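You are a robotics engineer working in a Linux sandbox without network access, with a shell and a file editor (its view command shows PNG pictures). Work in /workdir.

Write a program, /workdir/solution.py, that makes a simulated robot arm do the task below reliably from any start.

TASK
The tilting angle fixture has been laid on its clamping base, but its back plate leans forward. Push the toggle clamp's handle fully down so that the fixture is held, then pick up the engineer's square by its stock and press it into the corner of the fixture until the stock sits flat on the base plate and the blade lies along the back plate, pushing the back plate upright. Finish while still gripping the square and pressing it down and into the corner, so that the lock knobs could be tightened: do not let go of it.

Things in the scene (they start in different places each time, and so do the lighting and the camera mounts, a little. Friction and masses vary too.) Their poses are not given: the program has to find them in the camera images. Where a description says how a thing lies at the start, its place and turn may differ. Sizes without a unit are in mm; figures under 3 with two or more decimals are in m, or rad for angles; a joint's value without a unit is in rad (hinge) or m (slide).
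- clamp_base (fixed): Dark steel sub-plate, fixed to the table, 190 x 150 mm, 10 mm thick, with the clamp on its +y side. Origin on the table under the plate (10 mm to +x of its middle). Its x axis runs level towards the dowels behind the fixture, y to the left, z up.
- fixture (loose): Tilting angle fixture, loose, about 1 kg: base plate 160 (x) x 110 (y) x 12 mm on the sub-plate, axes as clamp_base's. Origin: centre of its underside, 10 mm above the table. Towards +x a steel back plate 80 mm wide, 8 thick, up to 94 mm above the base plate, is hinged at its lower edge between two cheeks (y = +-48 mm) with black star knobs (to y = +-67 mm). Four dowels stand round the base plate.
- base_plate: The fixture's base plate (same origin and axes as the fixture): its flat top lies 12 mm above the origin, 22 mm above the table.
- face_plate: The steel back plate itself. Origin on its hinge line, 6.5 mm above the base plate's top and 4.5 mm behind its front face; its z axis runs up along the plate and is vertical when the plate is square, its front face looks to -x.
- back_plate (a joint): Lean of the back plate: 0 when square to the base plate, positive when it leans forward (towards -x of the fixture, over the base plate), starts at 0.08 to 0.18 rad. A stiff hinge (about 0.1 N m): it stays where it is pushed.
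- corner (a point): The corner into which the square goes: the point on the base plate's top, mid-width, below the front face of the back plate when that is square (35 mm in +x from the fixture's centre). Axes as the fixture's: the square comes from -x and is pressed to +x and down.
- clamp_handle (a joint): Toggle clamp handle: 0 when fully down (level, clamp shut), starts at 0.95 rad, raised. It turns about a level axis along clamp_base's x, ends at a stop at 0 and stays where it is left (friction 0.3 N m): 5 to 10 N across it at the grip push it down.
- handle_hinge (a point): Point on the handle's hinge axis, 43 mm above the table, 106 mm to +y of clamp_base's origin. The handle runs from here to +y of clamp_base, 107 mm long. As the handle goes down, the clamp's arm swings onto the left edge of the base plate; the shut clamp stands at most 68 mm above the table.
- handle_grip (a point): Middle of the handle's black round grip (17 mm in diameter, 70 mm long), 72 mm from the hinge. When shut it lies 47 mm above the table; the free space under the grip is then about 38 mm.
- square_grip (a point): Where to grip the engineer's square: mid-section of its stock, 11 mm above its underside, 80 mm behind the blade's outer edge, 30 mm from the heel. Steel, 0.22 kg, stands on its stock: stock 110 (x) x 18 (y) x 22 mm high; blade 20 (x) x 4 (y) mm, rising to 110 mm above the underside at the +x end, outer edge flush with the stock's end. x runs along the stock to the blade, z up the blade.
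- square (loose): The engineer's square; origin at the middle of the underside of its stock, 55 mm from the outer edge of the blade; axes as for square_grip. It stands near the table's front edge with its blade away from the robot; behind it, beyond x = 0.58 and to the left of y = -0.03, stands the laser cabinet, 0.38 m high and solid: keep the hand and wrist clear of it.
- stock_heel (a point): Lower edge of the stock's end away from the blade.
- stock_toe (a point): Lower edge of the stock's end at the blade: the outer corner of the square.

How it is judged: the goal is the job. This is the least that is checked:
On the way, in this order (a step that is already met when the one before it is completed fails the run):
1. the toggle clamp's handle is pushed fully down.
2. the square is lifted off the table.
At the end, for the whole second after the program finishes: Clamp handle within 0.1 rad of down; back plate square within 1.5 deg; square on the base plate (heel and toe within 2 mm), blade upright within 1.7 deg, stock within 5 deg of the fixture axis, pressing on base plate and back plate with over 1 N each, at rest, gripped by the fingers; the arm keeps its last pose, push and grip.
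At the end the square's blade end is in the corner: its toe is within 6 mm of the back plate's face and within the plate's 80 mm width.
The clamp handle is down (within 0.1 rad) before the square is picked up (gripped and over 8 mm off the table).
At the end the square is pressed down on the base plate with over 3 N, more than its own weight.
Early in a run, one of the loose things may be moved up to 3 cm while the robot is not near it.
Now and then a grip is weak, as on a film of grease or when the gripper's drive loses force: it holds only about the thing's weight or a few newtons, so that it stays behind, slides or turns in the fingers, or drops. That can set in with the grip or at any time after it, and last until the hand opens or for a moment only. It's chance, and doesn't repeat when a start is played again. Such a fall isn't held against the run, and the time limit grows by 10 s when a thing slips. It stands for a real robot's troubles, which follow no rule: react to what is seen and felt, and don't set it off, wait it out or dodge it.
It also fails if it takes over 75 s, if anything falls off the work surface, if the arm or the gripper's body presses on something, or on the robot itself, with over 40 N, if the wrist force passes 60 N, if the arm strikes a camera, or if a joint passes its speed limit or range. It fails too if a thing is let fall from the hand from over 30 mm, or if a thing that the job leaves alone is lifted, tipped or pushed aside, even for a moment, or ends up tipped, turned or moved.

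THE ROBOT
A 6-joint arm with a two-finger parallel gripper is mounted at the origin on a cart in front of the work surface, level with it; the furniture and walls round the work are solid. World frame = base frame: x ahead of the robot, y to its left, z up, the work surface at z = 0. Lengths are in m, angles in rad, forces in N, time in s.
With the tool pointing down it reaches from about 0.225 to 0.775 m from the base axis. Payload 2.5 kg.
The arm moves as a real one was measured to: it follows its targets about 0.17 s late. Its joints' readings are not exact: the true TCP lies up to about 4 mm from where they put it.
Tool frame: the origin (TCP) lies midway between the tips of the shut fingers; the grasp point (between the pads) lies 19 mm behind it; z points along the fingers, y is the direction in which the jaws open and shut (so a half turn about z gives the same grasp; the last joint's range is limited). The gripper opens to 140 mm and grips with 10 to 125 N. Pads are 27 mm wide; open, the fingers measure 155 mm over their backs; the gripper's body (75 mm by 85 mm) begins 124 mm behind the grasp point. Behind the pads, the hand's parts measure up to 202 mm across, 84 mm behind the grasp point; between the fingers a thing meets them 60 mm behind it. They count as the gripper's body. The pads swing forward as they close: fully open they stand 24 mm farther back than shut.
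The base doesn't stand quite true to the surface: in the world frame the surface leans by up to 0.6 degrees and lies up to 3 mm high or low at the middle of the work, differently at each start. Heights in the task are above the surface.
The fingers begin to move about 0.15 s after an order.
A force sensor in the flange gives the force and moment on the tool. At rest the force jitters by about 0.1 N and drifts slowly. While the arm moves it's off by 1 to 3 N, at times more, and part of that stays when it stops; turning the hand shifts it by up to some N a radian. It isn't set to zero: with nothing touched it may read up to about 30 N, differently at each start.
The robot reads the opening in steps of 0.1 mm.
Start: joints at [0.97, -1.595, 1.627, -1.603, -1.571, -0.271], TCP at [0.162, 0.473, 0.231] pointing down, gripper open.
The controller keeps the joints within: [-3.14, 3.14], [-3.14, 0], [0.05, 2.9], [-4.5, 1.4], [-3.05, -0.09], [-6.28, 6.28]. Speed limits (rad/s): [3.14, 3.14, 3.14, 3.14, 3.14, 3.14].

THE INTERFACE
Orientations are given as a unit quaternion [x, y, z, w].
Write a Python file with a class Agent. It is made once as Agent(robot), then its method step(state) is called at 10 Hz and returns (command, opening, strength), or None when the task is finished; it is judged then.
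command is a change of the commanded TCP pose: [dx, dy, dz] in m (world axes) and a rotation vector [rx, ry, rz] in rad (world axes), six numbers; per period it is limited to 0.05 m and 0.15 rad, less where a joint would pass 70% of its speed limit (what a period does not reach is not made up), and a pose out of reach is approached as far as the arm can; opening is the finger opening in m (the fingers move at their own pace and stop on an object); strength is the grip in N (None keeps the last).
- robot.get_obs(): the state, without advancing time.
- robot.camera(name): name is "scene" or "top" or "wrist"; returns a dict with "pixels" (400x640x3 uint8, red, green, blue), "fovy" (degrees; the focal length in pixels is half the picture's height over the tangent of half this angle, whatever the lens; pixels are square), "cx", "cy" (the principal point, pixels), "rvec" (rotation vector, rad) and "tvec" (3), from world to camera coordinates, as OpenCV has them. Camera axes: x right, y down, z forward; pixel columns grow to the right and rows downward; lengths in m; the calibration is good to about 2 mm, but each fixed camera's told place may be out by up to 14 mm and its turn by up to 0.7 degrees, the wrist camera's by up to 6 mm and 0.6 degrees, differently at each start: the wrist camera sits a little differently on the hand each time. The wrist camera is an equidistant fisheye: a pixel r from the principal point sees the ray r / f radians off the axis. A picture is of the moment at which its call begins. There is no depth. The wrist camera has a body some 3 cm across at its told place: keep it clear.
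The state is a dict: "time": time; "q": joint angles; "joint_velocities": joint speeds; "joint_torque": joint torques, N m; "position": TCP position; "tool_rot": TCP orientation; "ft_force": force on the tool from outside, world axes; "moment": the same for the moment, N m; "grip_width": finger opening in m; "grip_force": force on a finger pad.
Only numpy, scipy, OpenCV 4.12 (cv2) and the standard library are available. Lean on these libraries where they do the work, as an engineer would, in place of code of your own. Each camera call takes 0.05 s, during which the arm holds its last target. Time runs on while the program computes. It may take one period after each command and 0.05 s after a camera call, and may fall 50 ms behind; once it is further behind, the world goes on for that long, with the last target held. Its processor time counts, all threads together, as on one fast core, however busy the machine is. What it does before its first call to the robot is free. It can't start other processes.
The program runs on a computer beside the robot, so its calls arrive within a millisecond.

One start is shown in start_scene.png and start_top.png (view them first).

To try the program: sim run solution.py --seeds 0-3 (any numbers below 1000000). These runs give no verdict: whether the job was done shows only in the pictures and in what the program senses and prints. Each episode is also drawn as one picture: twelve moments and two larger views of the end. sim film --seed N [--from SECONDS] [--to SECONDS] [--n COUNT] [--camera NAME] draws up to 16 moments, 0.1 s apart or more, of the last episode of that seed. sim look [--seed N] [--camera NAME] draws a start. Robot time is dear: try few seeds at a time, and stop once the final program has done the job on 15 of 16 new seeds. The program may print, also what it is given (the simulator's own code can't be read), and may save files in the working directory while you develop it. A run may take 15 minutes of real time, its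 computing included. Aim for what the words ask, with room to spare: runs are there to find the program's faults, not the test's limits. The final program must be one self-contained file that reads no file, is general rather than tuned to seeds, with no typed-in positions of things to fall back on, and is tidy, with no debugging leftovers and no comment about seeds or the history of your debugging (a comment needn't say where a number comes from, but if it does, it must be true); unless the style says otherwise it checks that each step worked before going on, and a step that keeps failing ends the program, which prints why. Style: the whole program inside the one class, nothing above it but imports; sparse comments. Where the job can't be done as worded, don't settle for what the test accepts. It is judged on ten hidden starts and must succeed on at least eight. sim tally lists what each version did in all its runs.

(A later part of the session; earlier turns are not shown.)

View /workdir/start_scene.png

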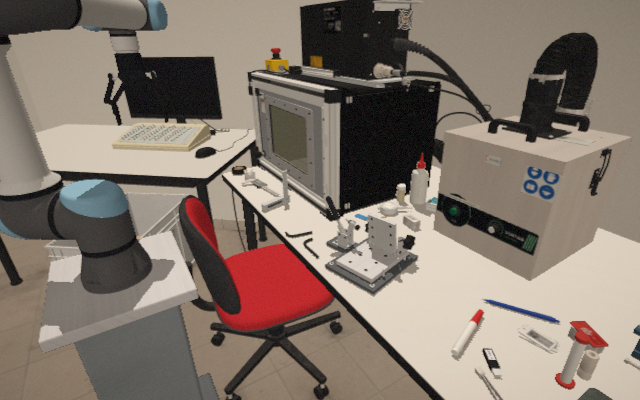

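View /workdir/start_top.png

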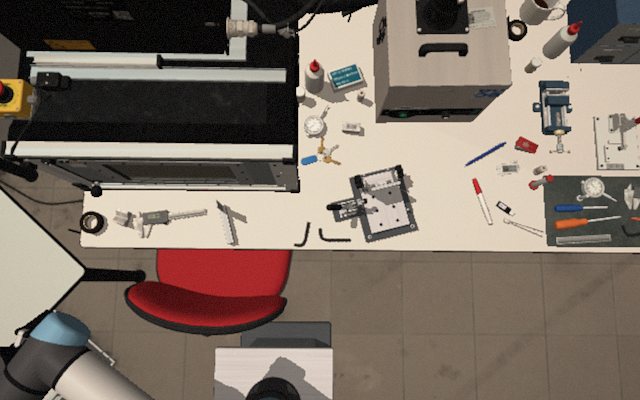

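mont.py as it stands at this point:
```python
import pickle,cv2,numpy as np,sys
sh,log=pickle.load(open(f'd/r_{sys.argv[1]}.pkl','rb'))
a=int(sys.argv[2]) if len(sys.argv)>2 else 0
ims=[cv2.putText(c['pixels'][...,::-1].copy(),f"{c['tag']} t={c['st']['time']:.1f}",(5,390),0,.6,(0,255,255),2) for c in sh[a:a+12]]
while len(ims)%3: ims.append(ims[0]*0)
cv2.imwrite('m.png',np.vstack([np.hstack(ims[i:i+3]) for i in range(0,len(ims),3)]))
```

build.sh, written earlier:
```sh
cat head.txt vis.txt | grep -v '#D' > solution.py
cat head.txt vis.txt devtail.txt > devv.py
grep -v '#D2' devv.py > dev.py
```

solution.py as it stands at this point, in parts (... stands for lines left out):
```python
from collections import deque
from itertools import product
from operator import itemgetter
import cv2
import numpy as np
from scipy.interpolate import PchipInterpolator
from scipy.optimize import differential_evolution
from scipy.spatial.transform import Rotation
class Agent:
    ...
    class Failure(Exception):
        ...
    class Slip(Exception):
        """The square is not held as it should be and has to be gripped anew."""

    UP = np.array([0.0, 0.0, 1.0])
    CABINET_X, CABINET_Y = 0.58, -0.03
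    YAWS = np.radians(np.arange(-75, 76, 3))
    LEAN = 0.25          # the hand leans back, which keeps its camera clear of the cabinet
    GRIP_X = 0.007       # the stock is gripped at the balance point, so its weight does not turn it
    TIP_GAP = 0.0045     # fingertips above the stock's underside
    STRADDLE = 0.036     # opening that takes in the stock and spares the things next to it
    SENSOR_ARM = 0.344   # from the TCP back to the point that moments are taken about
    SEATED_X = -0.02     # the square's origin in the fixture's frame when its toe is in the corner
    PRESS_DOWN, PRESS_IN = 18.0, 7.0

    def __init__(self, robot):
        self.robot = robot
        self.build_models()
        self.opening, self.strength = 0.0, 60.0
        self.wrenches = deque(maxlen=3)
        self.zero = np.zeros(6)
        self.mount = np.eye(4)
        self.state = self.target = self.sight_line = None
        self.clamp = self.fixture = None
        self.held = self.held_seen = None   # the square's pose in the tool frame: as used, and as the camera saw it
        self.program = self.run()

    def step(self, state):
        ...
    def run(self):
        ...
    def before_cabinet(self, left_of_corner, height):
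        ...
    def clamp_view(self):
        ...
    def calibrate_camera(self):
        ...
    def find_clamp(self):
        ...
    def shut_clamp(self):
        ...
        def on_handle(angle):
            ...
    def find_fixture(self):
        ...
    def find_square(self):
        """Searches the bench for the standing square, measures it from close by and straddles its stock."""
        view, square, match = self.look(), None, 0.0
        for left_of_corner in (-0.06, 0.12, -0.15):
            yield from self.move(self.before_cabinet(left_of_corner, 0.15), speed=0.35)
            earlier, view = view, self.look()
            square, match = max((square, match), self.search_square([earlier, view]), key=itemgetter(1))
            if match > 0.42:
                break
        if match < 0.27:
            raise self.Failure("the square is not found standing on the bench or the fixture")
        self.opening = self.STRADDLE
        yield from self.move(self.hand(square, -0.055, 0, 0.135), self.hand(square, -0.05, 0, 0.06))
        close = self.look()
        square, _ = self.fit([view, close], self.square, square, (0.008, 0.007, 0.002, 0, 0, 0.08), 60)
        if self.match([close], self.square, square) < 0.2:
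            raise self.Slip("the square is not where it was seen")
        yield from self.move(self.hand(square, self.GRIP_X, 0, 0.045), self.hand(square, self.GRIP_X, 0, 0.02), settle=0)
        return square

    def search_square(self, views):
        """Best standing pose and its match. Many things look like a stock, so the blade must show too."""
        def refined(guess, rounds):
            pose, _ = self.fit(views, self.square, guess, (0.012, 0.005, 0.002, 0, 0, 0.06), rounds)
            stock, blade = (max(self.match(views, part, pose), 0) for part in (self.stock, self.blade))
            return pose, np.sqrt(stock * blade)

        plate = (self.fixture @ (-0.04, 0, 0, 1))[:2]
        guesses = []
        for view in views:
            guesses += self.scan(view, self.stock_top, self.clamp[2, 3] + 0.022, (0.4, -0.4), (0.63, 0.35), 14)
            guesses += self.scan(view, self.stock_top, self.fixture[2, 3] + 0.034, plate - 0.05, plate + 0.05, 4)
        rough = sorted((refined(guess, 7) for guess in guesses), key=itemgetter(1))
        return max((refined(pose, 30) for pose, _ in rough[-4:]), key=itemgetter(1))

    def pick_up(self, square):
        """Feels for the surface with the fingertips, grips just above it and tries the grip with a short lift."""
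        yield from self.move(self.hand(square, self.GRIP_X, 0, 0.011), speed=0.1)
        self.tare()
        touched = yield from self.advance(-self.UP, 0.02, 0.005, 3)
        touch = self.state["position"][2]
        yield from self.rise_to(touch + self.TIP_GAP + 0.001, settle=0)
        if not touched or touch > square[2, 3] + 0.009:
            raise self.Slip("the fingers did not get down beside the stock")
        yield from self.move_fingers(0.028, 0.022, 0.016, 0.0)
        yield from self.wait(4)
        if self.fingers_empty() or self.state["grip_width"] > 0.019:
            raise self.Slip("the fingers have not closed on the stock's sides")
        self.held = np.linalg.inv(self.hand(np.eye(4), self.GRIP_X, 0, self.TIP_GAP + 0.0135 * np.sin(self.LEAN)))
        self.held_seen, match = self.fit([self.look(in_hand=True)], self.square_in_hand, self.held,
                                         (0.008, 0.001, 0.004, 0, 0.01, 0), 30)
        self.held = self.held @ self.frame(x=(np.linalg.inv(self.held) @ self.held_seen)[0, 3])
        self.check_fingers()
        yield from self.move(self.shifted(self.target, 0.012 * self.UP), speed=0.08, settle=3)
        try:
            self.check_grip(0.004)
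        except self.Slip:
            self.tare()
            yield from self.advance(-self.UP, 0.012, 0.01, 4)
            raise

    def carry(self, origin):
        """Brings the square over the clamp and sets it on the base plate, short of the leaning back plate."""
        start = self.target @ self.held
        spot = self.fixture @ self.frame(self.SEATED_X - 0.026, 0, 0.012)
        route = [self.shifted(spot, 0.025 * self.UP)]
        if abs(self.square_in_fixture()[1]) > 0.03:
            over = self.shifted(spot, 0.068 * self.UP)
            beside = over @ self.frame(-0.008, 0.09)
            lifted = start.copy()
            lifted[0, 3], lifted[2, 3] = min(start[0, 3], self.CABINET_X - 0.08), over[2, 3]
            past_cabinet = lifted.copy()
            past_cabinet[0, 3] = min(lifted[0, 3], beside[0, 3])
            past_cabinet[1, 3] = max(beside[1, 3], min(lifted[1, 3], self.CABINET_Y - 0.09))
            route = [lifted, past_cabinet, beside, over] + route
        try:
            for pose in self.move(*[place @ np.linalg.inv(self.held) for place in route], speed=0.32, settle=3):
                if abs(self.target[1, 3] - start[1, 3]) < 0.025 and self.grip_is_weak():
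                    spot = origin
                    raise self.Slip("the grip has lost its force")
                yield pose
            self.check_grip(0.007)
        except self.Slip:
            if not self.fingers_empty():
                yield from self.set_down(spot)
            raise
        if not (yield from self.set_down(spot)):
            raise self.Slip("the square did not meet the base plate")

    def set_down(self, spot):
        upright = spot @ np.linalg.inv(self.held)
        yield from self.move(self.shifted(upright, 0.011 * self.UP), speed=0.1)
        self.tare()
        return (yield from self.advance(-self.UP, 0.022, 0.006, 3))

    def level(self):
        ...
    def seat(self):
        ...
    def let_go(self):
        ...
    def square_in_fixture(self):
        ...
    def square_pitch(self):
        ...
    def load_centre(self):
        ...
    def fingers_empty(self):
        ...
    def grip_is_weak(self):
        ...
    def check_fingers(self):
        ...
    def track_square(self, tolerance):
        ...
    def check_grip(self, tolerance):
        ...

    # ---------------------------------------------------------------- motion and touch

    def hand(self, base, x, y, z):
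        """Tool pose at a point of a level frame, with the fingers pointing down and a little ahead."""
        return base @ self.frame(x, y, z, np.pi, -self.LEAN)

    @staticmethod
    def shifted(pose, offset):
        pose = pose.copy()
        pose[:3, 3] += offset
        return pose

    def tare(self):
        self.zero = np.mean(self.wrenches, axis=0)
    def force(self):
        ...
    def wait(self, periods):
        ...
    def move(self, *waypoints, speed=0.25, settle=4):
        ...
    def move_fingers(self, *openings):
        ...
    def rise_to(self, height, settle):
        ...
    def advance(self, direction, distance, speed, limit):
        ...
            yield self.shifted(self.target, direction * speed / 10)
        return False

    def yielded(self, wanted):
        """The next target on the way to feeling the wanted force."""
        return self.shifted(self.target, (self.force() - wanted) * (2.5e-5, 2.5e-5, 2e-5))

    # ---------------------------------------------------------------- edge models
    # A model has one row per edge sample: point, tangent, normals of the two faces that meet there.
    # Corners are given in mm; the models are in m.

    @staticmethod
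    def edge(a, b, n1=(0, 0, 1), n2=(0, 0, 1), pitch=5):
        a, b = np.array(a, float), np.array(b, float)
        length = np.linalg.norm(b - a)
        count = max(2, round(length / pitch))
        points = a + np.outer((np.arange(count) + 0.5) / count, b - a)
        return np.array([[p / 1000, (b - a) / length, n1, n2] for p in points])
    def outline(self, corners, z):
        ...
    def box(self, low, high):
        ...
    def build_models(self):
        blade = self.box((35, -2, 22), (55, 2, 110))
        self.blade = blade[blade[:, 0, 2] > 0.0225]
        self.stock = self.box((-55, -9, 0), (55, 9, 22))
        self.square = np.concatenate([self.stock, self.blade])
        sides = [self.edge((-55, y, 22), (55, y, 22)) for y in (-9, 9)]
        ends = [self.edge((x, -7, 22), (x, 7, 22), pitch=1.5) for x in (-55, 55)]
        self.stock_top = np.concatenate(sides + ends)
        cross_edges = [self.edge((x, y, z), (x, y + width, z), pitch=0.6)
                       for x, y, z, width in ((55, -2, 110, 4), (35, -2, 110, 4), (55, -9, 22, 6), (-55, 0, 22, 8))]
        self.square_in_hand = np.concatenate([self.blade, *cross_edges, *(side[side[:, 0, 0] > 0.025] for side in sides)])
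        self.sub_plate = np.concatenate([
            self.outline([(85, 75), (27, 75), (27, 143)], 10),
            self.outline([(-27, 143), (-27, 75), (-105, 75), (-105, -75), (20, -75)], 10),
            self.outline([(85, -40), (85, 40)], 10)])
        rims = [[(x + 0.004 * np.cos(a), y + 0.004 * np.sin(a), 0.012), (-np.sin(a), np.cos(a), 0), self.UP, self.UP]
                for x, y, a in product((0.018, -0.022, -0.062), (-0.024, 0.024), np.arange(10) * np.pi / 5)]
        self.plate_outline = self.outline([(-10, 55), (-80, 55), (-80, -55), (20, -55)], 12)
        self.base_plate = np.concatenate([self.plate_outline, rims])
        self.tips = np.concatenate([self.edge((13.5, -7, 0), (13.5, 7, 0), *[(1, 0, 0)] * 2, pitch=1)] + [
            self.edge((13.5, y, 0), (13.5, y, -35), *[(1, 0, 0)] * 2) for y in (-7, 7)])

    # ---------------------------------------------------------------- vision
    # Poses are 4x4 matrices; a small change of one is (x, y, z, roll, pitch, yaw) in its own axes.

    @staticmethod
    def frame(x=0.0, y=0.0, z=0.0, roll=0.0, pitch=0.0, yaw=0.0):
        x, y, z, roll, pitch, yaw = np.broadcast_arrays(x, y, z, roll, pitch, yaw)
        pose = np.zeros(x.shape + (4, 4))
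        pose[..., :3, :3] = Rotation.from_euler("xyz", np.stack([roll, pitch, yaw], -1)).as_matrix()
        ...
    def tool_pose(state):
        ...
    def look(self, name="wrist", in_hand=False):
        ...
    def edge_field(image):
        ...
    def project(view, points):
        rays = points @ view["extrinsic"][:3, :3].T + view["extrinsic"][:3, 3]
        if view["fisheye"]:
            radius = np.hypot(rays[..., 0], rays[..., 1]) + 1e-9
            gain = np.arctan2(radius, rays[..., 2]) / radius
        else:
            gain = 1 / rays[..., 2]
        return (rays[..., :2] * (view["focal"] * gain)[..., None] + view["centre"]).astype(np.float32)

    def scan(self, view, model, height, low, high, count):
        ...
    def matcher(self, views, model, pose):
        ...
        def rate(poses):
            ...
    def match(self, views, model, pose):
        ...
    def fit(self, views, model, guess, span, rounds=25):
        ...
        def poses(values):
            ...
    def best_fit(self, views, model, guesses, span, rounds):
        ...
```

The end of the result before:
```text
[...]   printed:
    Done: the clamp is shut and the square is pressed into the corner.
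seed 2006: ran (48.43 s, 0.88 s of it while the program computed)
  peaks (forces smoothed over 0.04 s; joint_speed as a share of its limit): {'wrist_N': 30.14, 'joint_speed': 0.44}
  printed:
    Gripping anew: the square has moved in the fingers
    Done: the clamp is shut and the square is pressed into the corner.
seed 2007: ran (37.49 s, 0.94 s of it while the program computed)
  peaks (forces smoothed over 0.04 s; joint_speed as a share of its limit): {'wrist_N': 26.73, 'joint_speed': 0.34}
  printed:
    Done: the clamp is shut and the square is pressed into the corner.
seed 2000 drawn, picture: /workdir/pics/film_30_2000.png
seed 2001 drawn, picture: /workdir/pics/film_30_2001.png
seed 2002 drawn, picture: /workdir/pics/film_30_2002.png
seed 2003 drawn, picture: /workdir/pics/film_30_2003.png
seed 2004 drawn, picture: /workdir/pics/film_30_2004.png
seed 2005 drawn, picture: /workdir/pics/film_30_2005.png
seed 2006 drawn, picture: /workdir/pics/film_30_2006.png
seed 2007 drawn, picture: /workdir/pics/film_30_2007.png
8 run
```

```bash
cd /workdir; sim film --seed 2000 --from 17 --to 19.1 --n 12 --camera wrist
```

View /workdir/pics/film_30_2000.png

```text
picture: /workdir/pics/part_0_2000.png
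```

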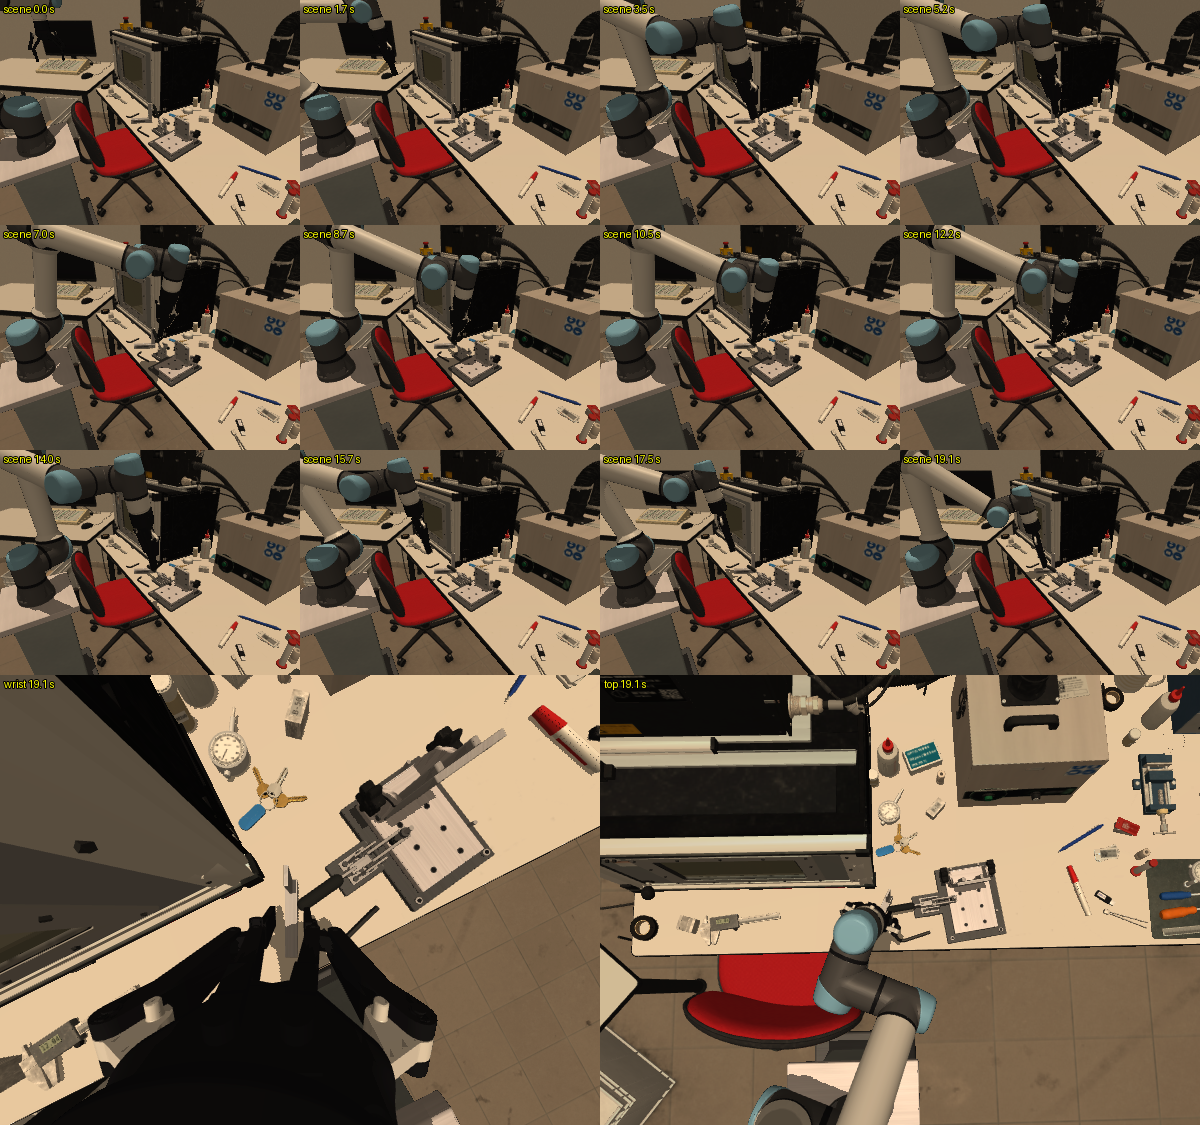

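```bash
cd /workdir; python3 - <<'E'
s=open('head.txt').read()
def rep(a,b):
    global s
    assert s.count(a)==1,(s.count(a),a); s=s.replace(a,b)
rep("    GRIP_X = 0.007       # the stock is gripped at the balance point, so its weight does not turn it\n",
    "    BALANCE_X = 0.007    # gripped here, the square is not turned by its own weight\n")
rep("        self.mount = np.eye(4)\n","        self.mount = np.eye(4)\n        self.grip_x = self.BALANCE_X\n")
rep("self.hand(square, -0.05, 0, 0.06))","self.hand(square, -0.05, 0, 0.078))")
rep('''        yield from self.move(self.hand(square, self.GRIP_X, 0, 0.045), self.hand(square, self.GRIP_X, 0, 0.02), settle=0)
        return square
''','''        self.grip_x = self.choose_grip(square)
        yield from self.move(self.hand(square, self.grip_x, 0, 0.072), settle=2)
        return square

    def choose_grip(self, square):
        """The place on the stock nearest the balance point where the fingers get down past the shut handle."""
        fingers = np.array([(x, y, -up) for up, back in ((0, 0.008), (0.02, 0.008), (0.038, 0.016), (0.06, 0.026))
                            for x in np.linspace(-0.0135, 0.0135, 5)
                            for y in np.linspace(-1, 1, 13) * (self.STRADDLE / 2 + back)])
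        places = sorted(np.arange(self.BALANCE_X + 0.005, -0.04, -0.005), key=lambda x: abs(x - self.BALANCE_X))
        gaps = [min(self.handle_gap(self.hand(square, x, 0, z), fingers) for z in np.arange(0.003, 0.07, 0.008))
                for x in places]
        best = np.argmax(np.minimum(gaps, 0.007))
        self.note('gaps',np.round(places,3),np.round(gaps,4),'tip',(np.linalg.inv(square)@self.clamp@(0,.213,.047,1))[:3])#D
        if gaps[best] < -0.003:
            raise self.Failure("the clamp's handle leaves no room to grip the square")
        return places[best]

    def handle_gap(self, pose, points):
        """Least distance from points, given in a pose's frame, to the shut clamp's handle."""
        to_clamp = np.linalg.inv(self.clamp) @ pose
        points = points @ to_clamp[:3, :3].T + to_clamp[:3, 3]
        on_axis = np.clip(points, (0, 0.106, 0.047), (0, 0.2045, 0.047))
        return np.linalg.norm(points - on_axis, axis=1).min() - 0.0085
''')
s=s.replace("self.GRIP_X","self.grip_x")
rep('''            lifted = start.copy()
            lifted[0, 3], lifted[2, 3] = min(start[0, 3], self.CABINET_X - 0.08), over[2, 3]
''','''            gap = self.handle_gap(self.shifted(origin, 0.025 * self.UP), self.stock_top[:, 0])
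            aside = self.shifted(start, max(0.008 - gap, 0) * 1.5 * self.clamp[:3, 1])
            raised = self.shifted(aside, 0.05 * self.UP)
            lifted = raised.copy()
            lifted[0, 3], lifted[2, 3] = min(start[0, 3], self.CABINET_X - 0.08), max(over[2, 3], raised[2, 3])
''')
rep("route = [lifted, past_cabinet","route = [aside, raised, lifted, past_cabinet")
rep("self.grip_x, 0, 0.011), speed=0.1)","self.grip_x, 0, 0.011), speed=0.12)")
open('head.txt','w').write(s)
E
sh build.sh; sim run dev.py --seeds 2000
```

```text
seed 2000: ran (36.82 s, 0.82 s of it while the program computed)
  peaks (forces smoothed over 0.04 s; joint_speed as a share of its limit): {'wrist_N': 27.5, 'joint_speed': 0.49}
  printed:
    4.8 mount [-0.0004 -0.0007  0.    ] 0.4926
    4.8 clamp [ 548.5 -296.1    3.9    0.     0.     8.7] 0.6535
    11.9 handle True -0.0023 [-7.1306  4.7318 26.236 ]
    14.2 fixture [ 545.3 -297.3    9.8    0.     0.     8.6] 0.7941 [-3.4 -0.7  8.2  0.   0.  -0.1]
    15.8 survey [508.5 -70.7   2.2   0.    0.  -25.9] 0.49
    18.3 square [506.6 -69.9   0.2   0.    0.  -26.8] 0.5004
    18.3 gaps [ 0.007  0.012  0.002 -0.003 -0.008 -0.013 -0.018 -0.023 -0.028 -0.033 -0.038] [-0.0062 -0.0069 -0.0024  0.0024  0.0073  0.0122  0.0172  0.0222  0.0272  0.0322  0.0372] tip [ 0.0158 -0.0096  0.0484]
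    21.9 touch True 0.0044
    23.0 grip 0.0146 60.7003 [-0.2  0.6 -3.   0.   0.   0. ] 0.5524
    23.9 check [ 0.  0. -0. -0. -0.  0.] 0.5839 0.5847 0.0146 60.1699
    26.8 check [ 0.6 -0.5  4.2 -0.  -0.9  0. ] 0.4643 0.451 0.0146 60.182
    28.9 down True 0.0055
    29.7 level 7 -0.0079 -0.0001 [-46.2   0.3  16.1   0.    0.    0. ]
    35.5 seated [-7.5556  0.1223 16.1307] -0.0044 -0.0013 -0.0
    Done: the clamp is shut and the square is pressed into the corner.
    dump 8790
seed 2000 drawn, picture: /workdir/pics/film_31_2000.png
1 run
```

```bash
cd /workdir; python3 mont.py 8790 0
```

View /workdir/m.png

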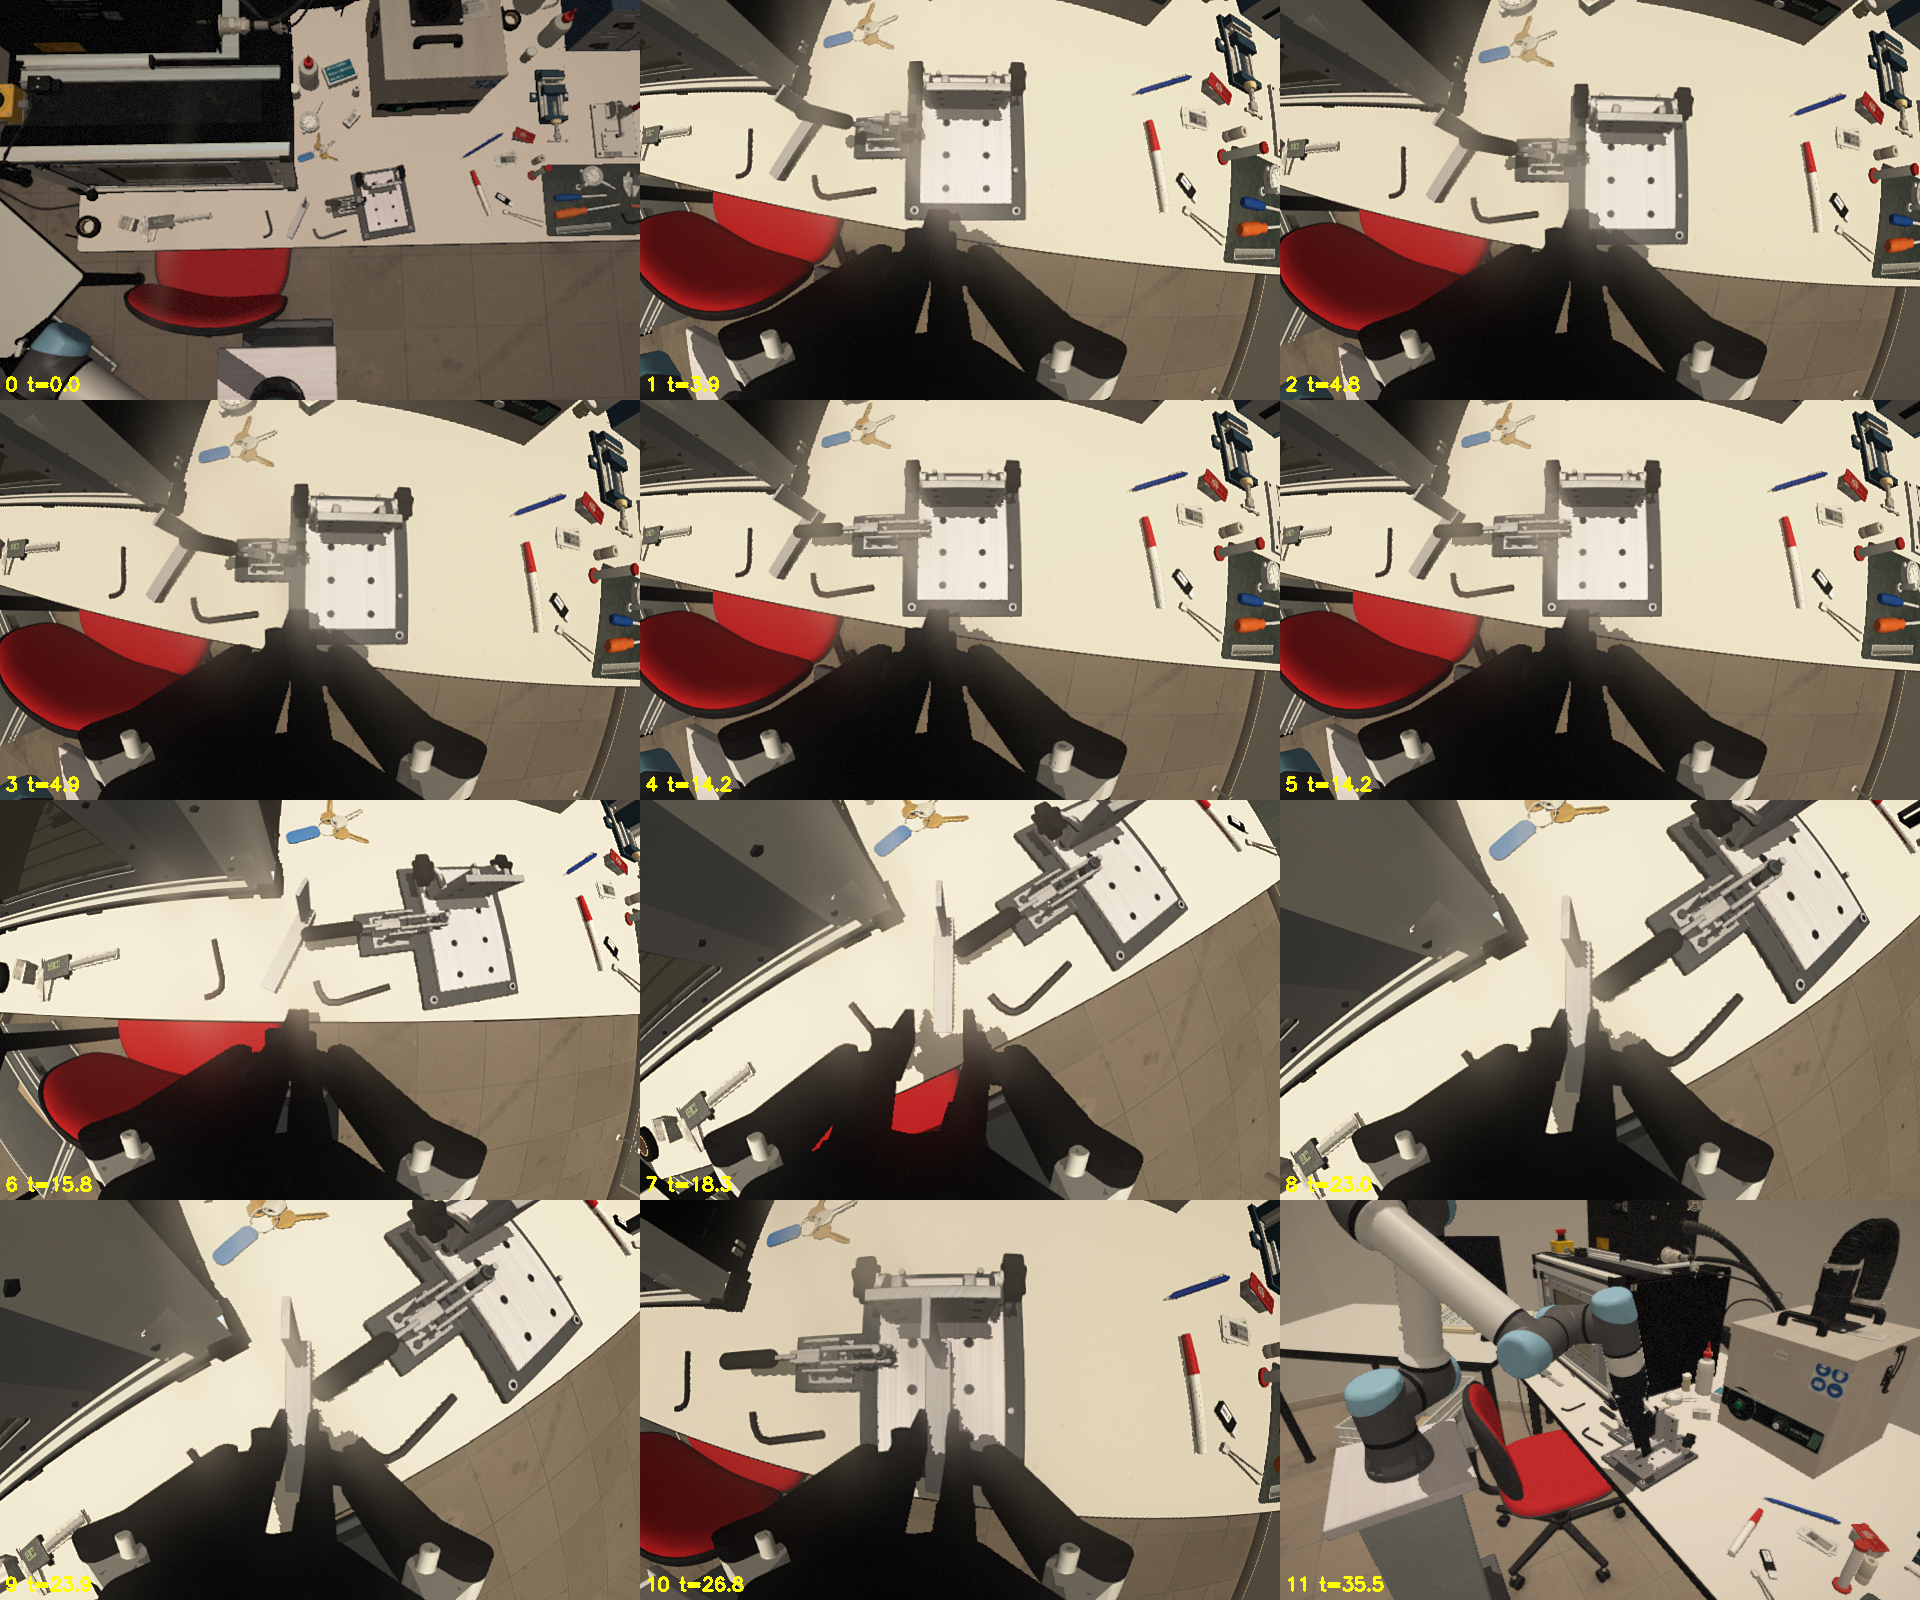

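```bash
cd /workdir; python3 - <<'E'
s=open('head.txt').read()
def rep(a,b):
    global s
    assert s.count(a)==1,(s.count(a),a); s=s.replace(a,b)
def between(a,b,new):
    global s
    i=s.index(a); j=s.index(b,i); s=s[:i]+new+s[j:]
between("    def choose_grip","    def pick_up",'''    def choose_grip(self, square):
        """The place on the stock nearest the balance point where the hand gets down past handle and cabinet."""
        places = sorted(np.arange(self.BALANCE_X + 0.005, -0.04, -0.005), key=lambda x: abs(x - self.BALANCE_X))
        gaps = []
        for x in places:
            descent = [self.hand(square, x, 0, z) for z in np.arange(0.003, 0.07, 0.008)]
            gaps.append(min(self.cabinet_gap(descent[0], self.hand_outline),
                            *(self.handle_gap(pose, self.fingers) for pose in descent)))
        best = np.argmax(np.minimum(gaps, 0.007))
        self.note('gaps',places[best],np.round(gaps,4))#D
        if gaps[best] < -0.003:
            raise self.Failure("there is no room to grip the square")
        return places[best]

    def handle_gap(self, pose, points):
        points = self.placed(np.linalg.inv(self.clamp) @ pose, points)
        on_axis = np.clip(points, (0, 0.106, 0.047), (0, 0.2045, 0.047))
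        return np.linalg.norm(points - on_axis, axis=1).min() - 0.0085

    def cabinet_gap(self, pose, points):
        return ((self.CABINET_X, self.CABINET_Y) - self.placed(pose, points)[:, :2]).max(axis=1).min()

''')
rep("if abs(self.target[1, 3] - start[1, 3]) < 0.025 and self.grip_is_weak():",
    "if self.grip_is_weak() and np.linalg.norm((self.target @ self.held - start)[:2, 3]) < 0.025:")
open('head.txt','w').write(s)
s=open('vis.txt').read()
rep('''for y in (-7, 7)])
''','''for y in (-7, 7)])

        def sections(*rows):
            """Points on the hand's cross-sections: (distance behind the tips, rear x, front x, half-width)."""
            return np.array([(x, y, -behind) for behind, rear, front, half in rows
                             for x in np.linspace(rear, front, 5) for y in np.linspace(-half, half, 13)]) / 1000

        self.fingers = sections(*((behind, -13.5, 13.5, half) for behind, half in ((0, 26), (20, 26), (38, 34), (60, 44))))
        self.hand_outline = sections((103, -18, 18, 78), (143, -38, 38, 43), (223, 50, 88, 30))
''')
rep('''    @staticmethod
    def tool_pose''','''    @staticmethod
    def placed(pose, points):
        return points @ pose[:3, :3].T + pose[:3, 3]

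    @staticmethod
    def tool_pose''')
rep('rays = points @ view["extrinsic"][:3, :3].T + view["extrinsic"][:3, 3]','rays = self.placed(view["extrinsic"], points)')
rep('''    @staticmethod
    def project(view, points)''','''    def project(self, view, points)''')
rep("# ---------------------------------------------------------------- edge models\n    # A model has","# ---------------------------------------------------------------- shapes\n    # An edge model has")
open('vis.txt','w').write(s)
E
sh build.sh; python3 - <<'E'
import solution,numpy as np
A=solution.Agent(None)
for c,q in [((.5485,-.2961,8.7),(.5066,-.0699,-26.8)),((.557,-.339,12.5),(.545,-.0897,-14.8)),((.58,-.38,20),(.545,-.05,-30)),((.58,-.38,20),(.522,.04,-6)),((.58,-.38,20),(.53,.05,36)),((.58,-.38,20),(.53,.05,-36))]:
    A.clamp=A.frame(c[0],c[1],yaw=np.radians(c[2])); sq=A.frame(q[0],q[1],yaw=np.radians(q[2])); g=A.choose_grip(sq)
    print(q,round(g,3),round(A.cabinet_gap(A.hand(sq,g,0,0),A.hand_outline),4))
E
sim run dev.py --seeds 2006
```

```text
(0.5066, -0.0699, -26.8) -0.008 0.0402
(0.545, -0.0897, -14.8) 0.007 0.0161
(0.545, -0.05, -30) -0.018 0.0095
(0.522, 0.04, -6) 0.007 0.018
(0.53, 0.05, 36) -0.003 0.0104
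(0.53, 0.05, -36) -0.003 0.0104
seed 2006: ran (16.91 s, 0.11 s of it while the program computed)
  peaks (forces smoothed over 0.04 s; joint_speed as a share of its limit): {'wrist_N': 25.72, 'joint_speed': 0.36}
  printed:
    4.8 mount [-0.0027 -0.0041  0.    ] 0.7274
    4.8 clamp [ 576.8 -265.7   -3.7    0.     0.    27.4] 0.6484
    11.6 handle True -0.0 [-6.625   3.4884 25.1111]
    13.8 fixture [ 572.5 -267.8    7.1    0.     0.    27.4] 0.8562 [-4.7  0.1 10.8  0.   0.  -0. ]
    Traceback (most recent call last):
      File "/workdir/dev.py", line 625, in step
        r = super().step(st)
      File "/workdir/dev.py", line 54, in step
        pose = next(self.program)
      File "/workdir/dev.py", line 82, in run
        square = yield from self.find_square()
                 ^^^^^^^^^^^^^^^^^^^^^^^^^^^^^
      File "/workdir/dev.py", line 163, in find_square
        square, match = max((square, match), self.search_square([earlier, view]), key=itemgetter(1))
                                             ^^^^^^^^^^^^^^^^^^
    AttributeError: 'Agent' object has no attribute 'search_square'. Did you mean: 'track_square'?
    
    dump 45255
seed 2006 drawn, picture: /workdir/pics/film_32_2006.png
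1 run
```

```bash
cd /workdir; python3 - <<'E'
s=open('head.txt').read()
s=s.replace('''    def choose_grip''','''    def search_square(self, views):
        """Best standing pose and its match. Many things look like a stock, so the blade must show too."""
        def refined(guess, rounds):
            pose, _ = self.fit(views, self.square, guess, (0.012, 0.005, 0.002, 0, 0, 0.06), rounds)
            stock, blade = (max(self.match(views, part, pose), 0) for part in (self.stock, self.blade))
            return pose, np.sqrt(stock * blade)

        plate = (self.fixture @ (-0.04, 0, 0, 1))[:2]
        guesses = []
        for view in views:
            guesses += self.scan(view, self.stock_top, self.clamp[2, 3] + 0.022, (0.4, -0.4), (0.63, 0.35), 14)
            guesses += self.scan(view, self.stock_top, self.fixture[2, 3] + 0.034, plate - 0.05, plate + 0.05, 4)
        rough = sorted((refined(guess, 7) for guess in guesses), key=itemgetter(1))
        return max((refined(pose, 30) for pose, _ in rough[-4:]), key=itemgetter(1))

    def choose_grip''')
open('head.txt','w').write(s)
E
sh build.sh; python3 - <<'E'
import solution,re
A=solution.Agent(None); src=open('solution.py').read()
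print('undefined',{n for n in re.findall(r'self\.(\w+)',src) if not hasattr(A,n)})
print('unused',[n for n in re.findall(r'def (\w+)',src) if len(re.findall(r'\b'+n+r'\b',src))<2])
E
sim run dev.py --seeds 2006
```

```text
undefined set()
unused ['__init__', 'step']
seed 2006: ran (40.03 s, 0.82 s of it while the program computed)
  peaks (forces smoothed over 0.04 s; joint_speed as a share of its limit): {'wrist_N': 30.14, 'joint_speed': 0.44}
  printed:
    4.9 mount [-0.0027 -0.0041  0.    ] 0.7278
    4.9 clamp [ 576.6 -265.8   -3.5    0.     0.    27.4] 0.6463
    11.7 handle True -0.0004 [-7.3683  3.3859 29.66  ]
    13.9 fixture [ 572.4 -267.8    7.5    0.     0.    27.4] 0.8549 [-4.7  0.2 11.4  0.   0.  -0. ]
    15.6 survey [457.3  95.8  -1.6   0.    0.   -7.8] 0.6697
    18.6 square [456.5  95.1  -1.2   0.    0.   -8. ] 0.406
    18.6 gaps 0.007 [0.0827 0.0777 0.0876 0.0926 0.0975 0.1025 0.1074 0.1124 0.1173 0.1223 0.1272]
    23.1 touch True 0.0004
    24.2 grip 0.0146 60.803 [-0.5 -0.6 -1.7  0.   0.3  0. ] 0.3735
    25.1 check [-0.5  0.4 -1.8  0.   0.4 -0. ] 0.391 0.3825 0.0146 60.1759
    28.7 check [ 1.   1.  -6.3  0.  -0.2 -0. ] 0.3609 0.3353 0.0146 60.1747
    31.4 down True 0.0016
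    32.3 level 8 0.0146 -0.0002 [-46.4   0.6  12.2   0.   -0.4  -0. ]
    38.7 seated [-6.726  -2.7398 16.5707] -0.0002 0.0005 0.0001
    Done: the clamp is shut and the square is pressed into the corner.
    dump 45255
seed 2006 drawn, picture: /workdir/pics/film_33_2006.png
1 run
```

```bash
cd /workdir; sed -i 's/upright, 0.011 \*/upright, 0.013 */; s/self.advance(-self.UP, 0.022, 0.006, 3)/self.advance(-self.UP, 0.025, 0.006, 3)/' head.txt; sh build.sh; md5sum solution.py; sim run solution.py --seeds 3000-3007
```

```text
5785c3f8d5e2687f99448f632cfbde97  solution.py
seed 3000: ran (38.14 s, 0.89 s of it while the program computed)
  peaks (forces smoothed over 0.04 s; joint_speed as a share of its limit): {'wrist_N': 22.34, 'joint_speed': 0.47}
  printed:
    Done: the clamp is shut and the square is pressed into the corner.
seed 3001: ran (39.89 s, 0.84 s of it while the program computed)
  peaks (forces smoothed over 0.04 s; joint_speed as a share of its limit): {'wrist_N': 27.8, 'joint_speed': 0.33}
  printed:
    Done: the clamp is shut and the square is pressed into the corner.
seed 3002: ran (39.39 s, 0.84 s of it while the program computed)
  peaks (forces smoothed over 0.04 s; joint_speed as a share of its limit): {'wrist_N': 28.39, 'joint_speed': 0.44}
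  printed:
    Done: the clamp is shut and the square is pressed into the corner.
seed 3003: ran (49.48 s, 0.83 s of it while the program computed)
  peaks (forces smoothed over 0.04 s; joint_speed as a share of its limit): {'wrist_N': 25.51, 'joint_speed': 0.51}
  printed:
    Gripping anew: the square has moved in the fingers
    Done: the clamp is shut and the square is pressed into the corner.
seed 3004: ran (38.78 s, 0.92 s of it while the program computed)
  peaks (forces smoothed over 0.04 s; joint_speed as a share of its limit): {'wrist_N': 25.12, 'joint_speed': 0.35}
  printed:
    Done: the clamp is shut and the square is pressed into the corner.
seed 3005: ran (40.79 s, 0.74 s of it while the program computed)
  peaks (forces smoothed over 0.04 s; joint_speed as a share of its limit): {'wrist_N': 29.1, 'joint_speed': 0.45}
  printed:
    Done: the clamp is shut and the square is pressed into the corner.
seed 3006: ran (38.31 s, 0.86 s of it while the program computed)
  peaks (forces smoothed over 0.04 s; joint_speed as a share of its limit): {'wrist_N': 27.23, 'joint_speed': 0.35}
  printed:
    Done: the clamp is shut and the square is pressed into the corner.
seed 3007: ran (38.83 s, 0.88 s of it while the program computed)
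  peaks (forces smoothed over 0.04 s; joint_speed as a share of its limit): {'wrist_N': 23.43, 'joint_speed': 0.51}
  printed:
    Done: the clamp is shut and the square is pressed into the corner.
seed 3000 drawn, picture: /workdir/pics/film_41_3000.png
seed 3001 drawn, picture: /workdir/pics/film_41_3001.png
seed 3002 drawn, picture: /workdir/pics/film_41_3002.png
seed 3003 drawn, picture: /workdir/pics/film_41_3003.png
seed 3004 drawn, picture: /workdir/pics/film_41_3004.png
seed 3005 drawn, picture: /workdir/pics/film_41_3005.png
seed 3006 drawn, picture: /workdir/pics/film_41_3006.png
seed 3007 drawn, picture: /workdir/pics/film_41_3007.png
8 run
```

```bash
cd /workdir; sim run solution.py --seeds 3008-3015 | grep -v drawn; python3 - <<'E'
import cv2,glob,numpy as np
fs=[glob.glob(f'pics/film_*_{s}.png')[0] for s in range(3000,3016)]
ims=[cv2.imread(f) for f in fs]
w=[cv2.putText(cv2.resize(i[760:990,90:420],None,fx=1.45,fy=1.45,interpolation=2),str(3000+k),(5,22),0,.7,(0,0,255),2) for k,i in enumerate(ims)]
cv2.imwrite('m.png',np.vstack([np.hstack(w[i:i+4]) for i in range(0,16,4)]))
E
```

View /workdir/m.png

```text
seed 3008: ran (45.37 s, 0.87 s of it while the program computed)
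  peaks (forces smoothed over 0.04 s; joint_speed as a share of its limit): {'wrist_N': 25.45, 'joint_speed': 0.5}
  printed:
    Gripping anew: the square has moved in the fingers
    Done: the clamp is shut and the square is pressed into the corner.
seed 3009: ran (39.11 s, 0.96 s of it while the program computed)
  peaks (forces smoothed over 0.04 s; joint_speed as a share of its limit): {'wrist_N': 22.72, 'joint_speed': 0.33}
  printed:
    Done: the clamp is shut and the square is pressed into the corner.
seed 3010: ran (37.51 s, 0.86 s of it while the program computed)
  peaks (forces smoothed over 0.04 s; joint_speed as a share of its limit): {'wrist_N': 24.64, 'joint_speed': 0.34}
  printed:
    Done: the clamp is shut and the square is pressed into the corner.
seed 3011: ran (40.83 s, 0.78 s of it while the program computed)
  peaks (forces smoothed over 0.04 s; joint_speed as a share of its limit): {'wrist_N': 26.96, 'joint_speed': 0.4}
  printed:
    Done: the clamp is shut and the square is pressed into the corner.
seed 3012: ran (38.6 s, 0.85 s of it while the program computed)
  peaks (forces smoothed over 0.04 s; joint_speed as a share of its limit): {'wrist_N': 28.36, 'joint_speed': 0.33}
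  printed:
    Done: the clamp is shut and the square is pressed into the corner.
seed 3013: ran (39.7 s, 0.85 s of it while the program computed)
  peaks (forces smoothed over 0.04 s; joint_speed as a share of its limit): {'wrist_N': 25.95, 'joint_speed': 0.47}
  printed:
    Done: the clamp is shut and the square is pressed into the corner.
seed 3014: ran (40.17 s, 0.82 s of it while the program computed)
  peaks (forces smoothed over 0.04 s; joint_speed as a share of its limit): {'wrist_N': 25.66, 'joint_speed': 0.5}
  printed:
    Done: the clamp is shut and the square is pressed into the corner.
seed 3015: ran (38.77 s, 0.82 s of it while the program computed)
  peaks (forces smoothed over 0.04 s; joint_speed as a share of its limit): {'wrist_N': 25.79, 'joint_speed': 0.35}
  printed:
    Done: the clamp is shut and the square is pressed into the corner.
8 run
```

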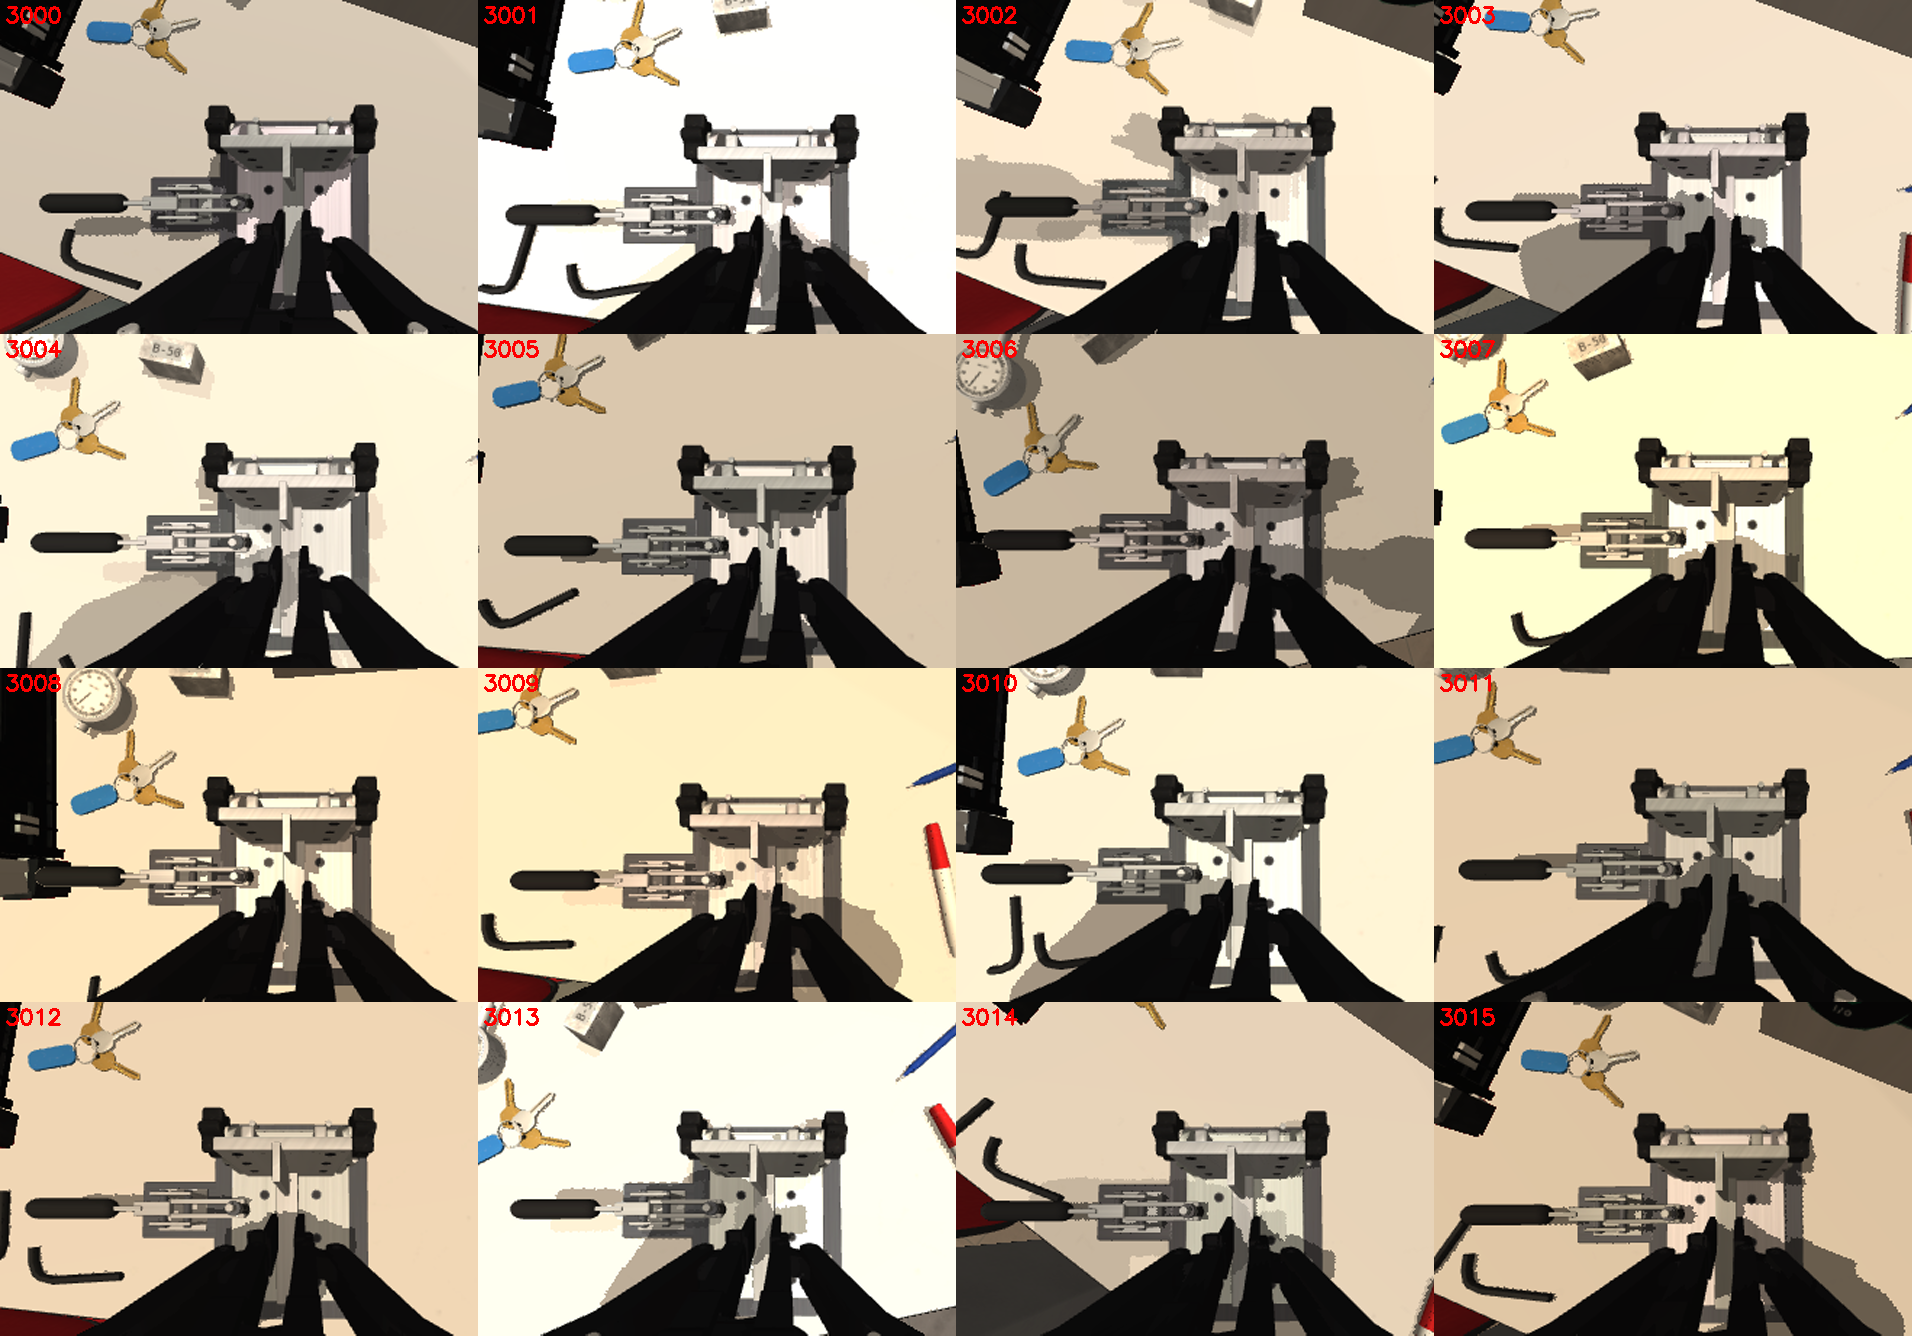

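```bash
cd /workdir; md5sum solution.py; wc -l solution.py; grep -n "#" solution.py; grep -n "open(\|note\|pickle" solution.py; sim tally | tail -30
```

```text
5785c3f8d5e2687f99448f632cfbde97  solution.py
607 solution.py
27:    LEAN = 0.25          # the hand leans back, which keeps its camera clear of the cabinet
28:    BALANCE_X = 0.007    # gripped here, the square is not turned by its own weight
29:    TIP_GAP = 0.0045     # fingertips above the stock's underside
30:    STRADDLE = 0.036     # opening that takes in the stock and spares the things next to it
31:    SENSOR_ARM = 0.344   # from the TCP back to the point that moments are taken about
32:    SEATED_X = -0.02     # the square's origin in the fixture's frame when its toe is in the corner
45:        self.held = self.held_seen = None   # the square's pose in the tool frame: as used, and as the camera saw it
65:    # ---------------------------------------------------------------- the job
139:        # The stop's height is known, so what is left over is the camera's error along its line of sight.
329:    # ---------------------------------------------------------------- the held square
375:    # ---------------------------------------------------------------- motion and touch
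431:    # ---------------------------------------------------------------- shapes
432:    # An edge model has one row per edge sample: point, tangent, normals of the two faces that meet there.
433:    # Corners are given in mm; the models are in m.
485:    # ---------------------------------------------------------------- vision
486:    # Poses are 4x4 matrices; a small change of one is (x, y, z, roll, pitch, yaw) in its own axes.
versions 1-4: 7 runs
version 5, aud.py: 4 runs, on seeds 5-8; peak wrist force 28 N, highest fall 0 mm, largest shift of a thing to be left alone 0 mm
version 6, aud.py: 2 runs, on seeds 7-8; peak wrist force 31 N, highest fall 0 mm, largest shift of a thing to be left alone 0 mm
version 7, i1.py: 1 runs, on seeds 9; peak wrist force 29 N, highest fall 0 mm, largest shift of a thing to be left alone 0 mm
version 8, i2.py: 1 runs, on seeds 10; peak wrist force 22 N, highest fall 0 mm, largest shift of a thing to be left alone 0 mm
version 9, i3.py: 1 runs, on seeds 11; peak wrist force 23 N, highest fall 0 mm, largest shift of a thing to be left alone 0 mm
version 10, i4.py: 1 runs, on seeds 12; peak wrist force 25 N, highest fall 30 mm, largest shift of a thing to be left alone 0 mm
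version 11, dev.py: 5 runs, on seeds 106,111,116-117,123; peak wrist force 28 N, highest fall 0 mm, largest shift of a thing to be left alone 0 mm
version 12, solution.py: 8 runs, on seeds 2000-2007; peak wrist force 66 N, highest fall 0 mm, largest shift of a thing to be left alone 0 mm
version 13, dev.py: 1 runs, on seeds 2000; peak wrist force 28 N, highest fall 0 mm, largest shift of a thing to be left alone 0 mm
version 14, dev.py: 1 runs, on seeds 2006; peak wrist force 26 N, highest fall 0 mm, largest shift of a thing to be left alone 0 mm
version 15, dev.py: 1 runs, on seeds 2006; peak wrist force 30 N, highest fall 0 mm, largest shift of a thing to be left alone 0 mm
version 16, solution.py as it stands: 16 runs, on seeds 3000-3015; peak wrist force 29 N, highest fall 0 mm, largest shift of a thing to be left alone 0 mm
```

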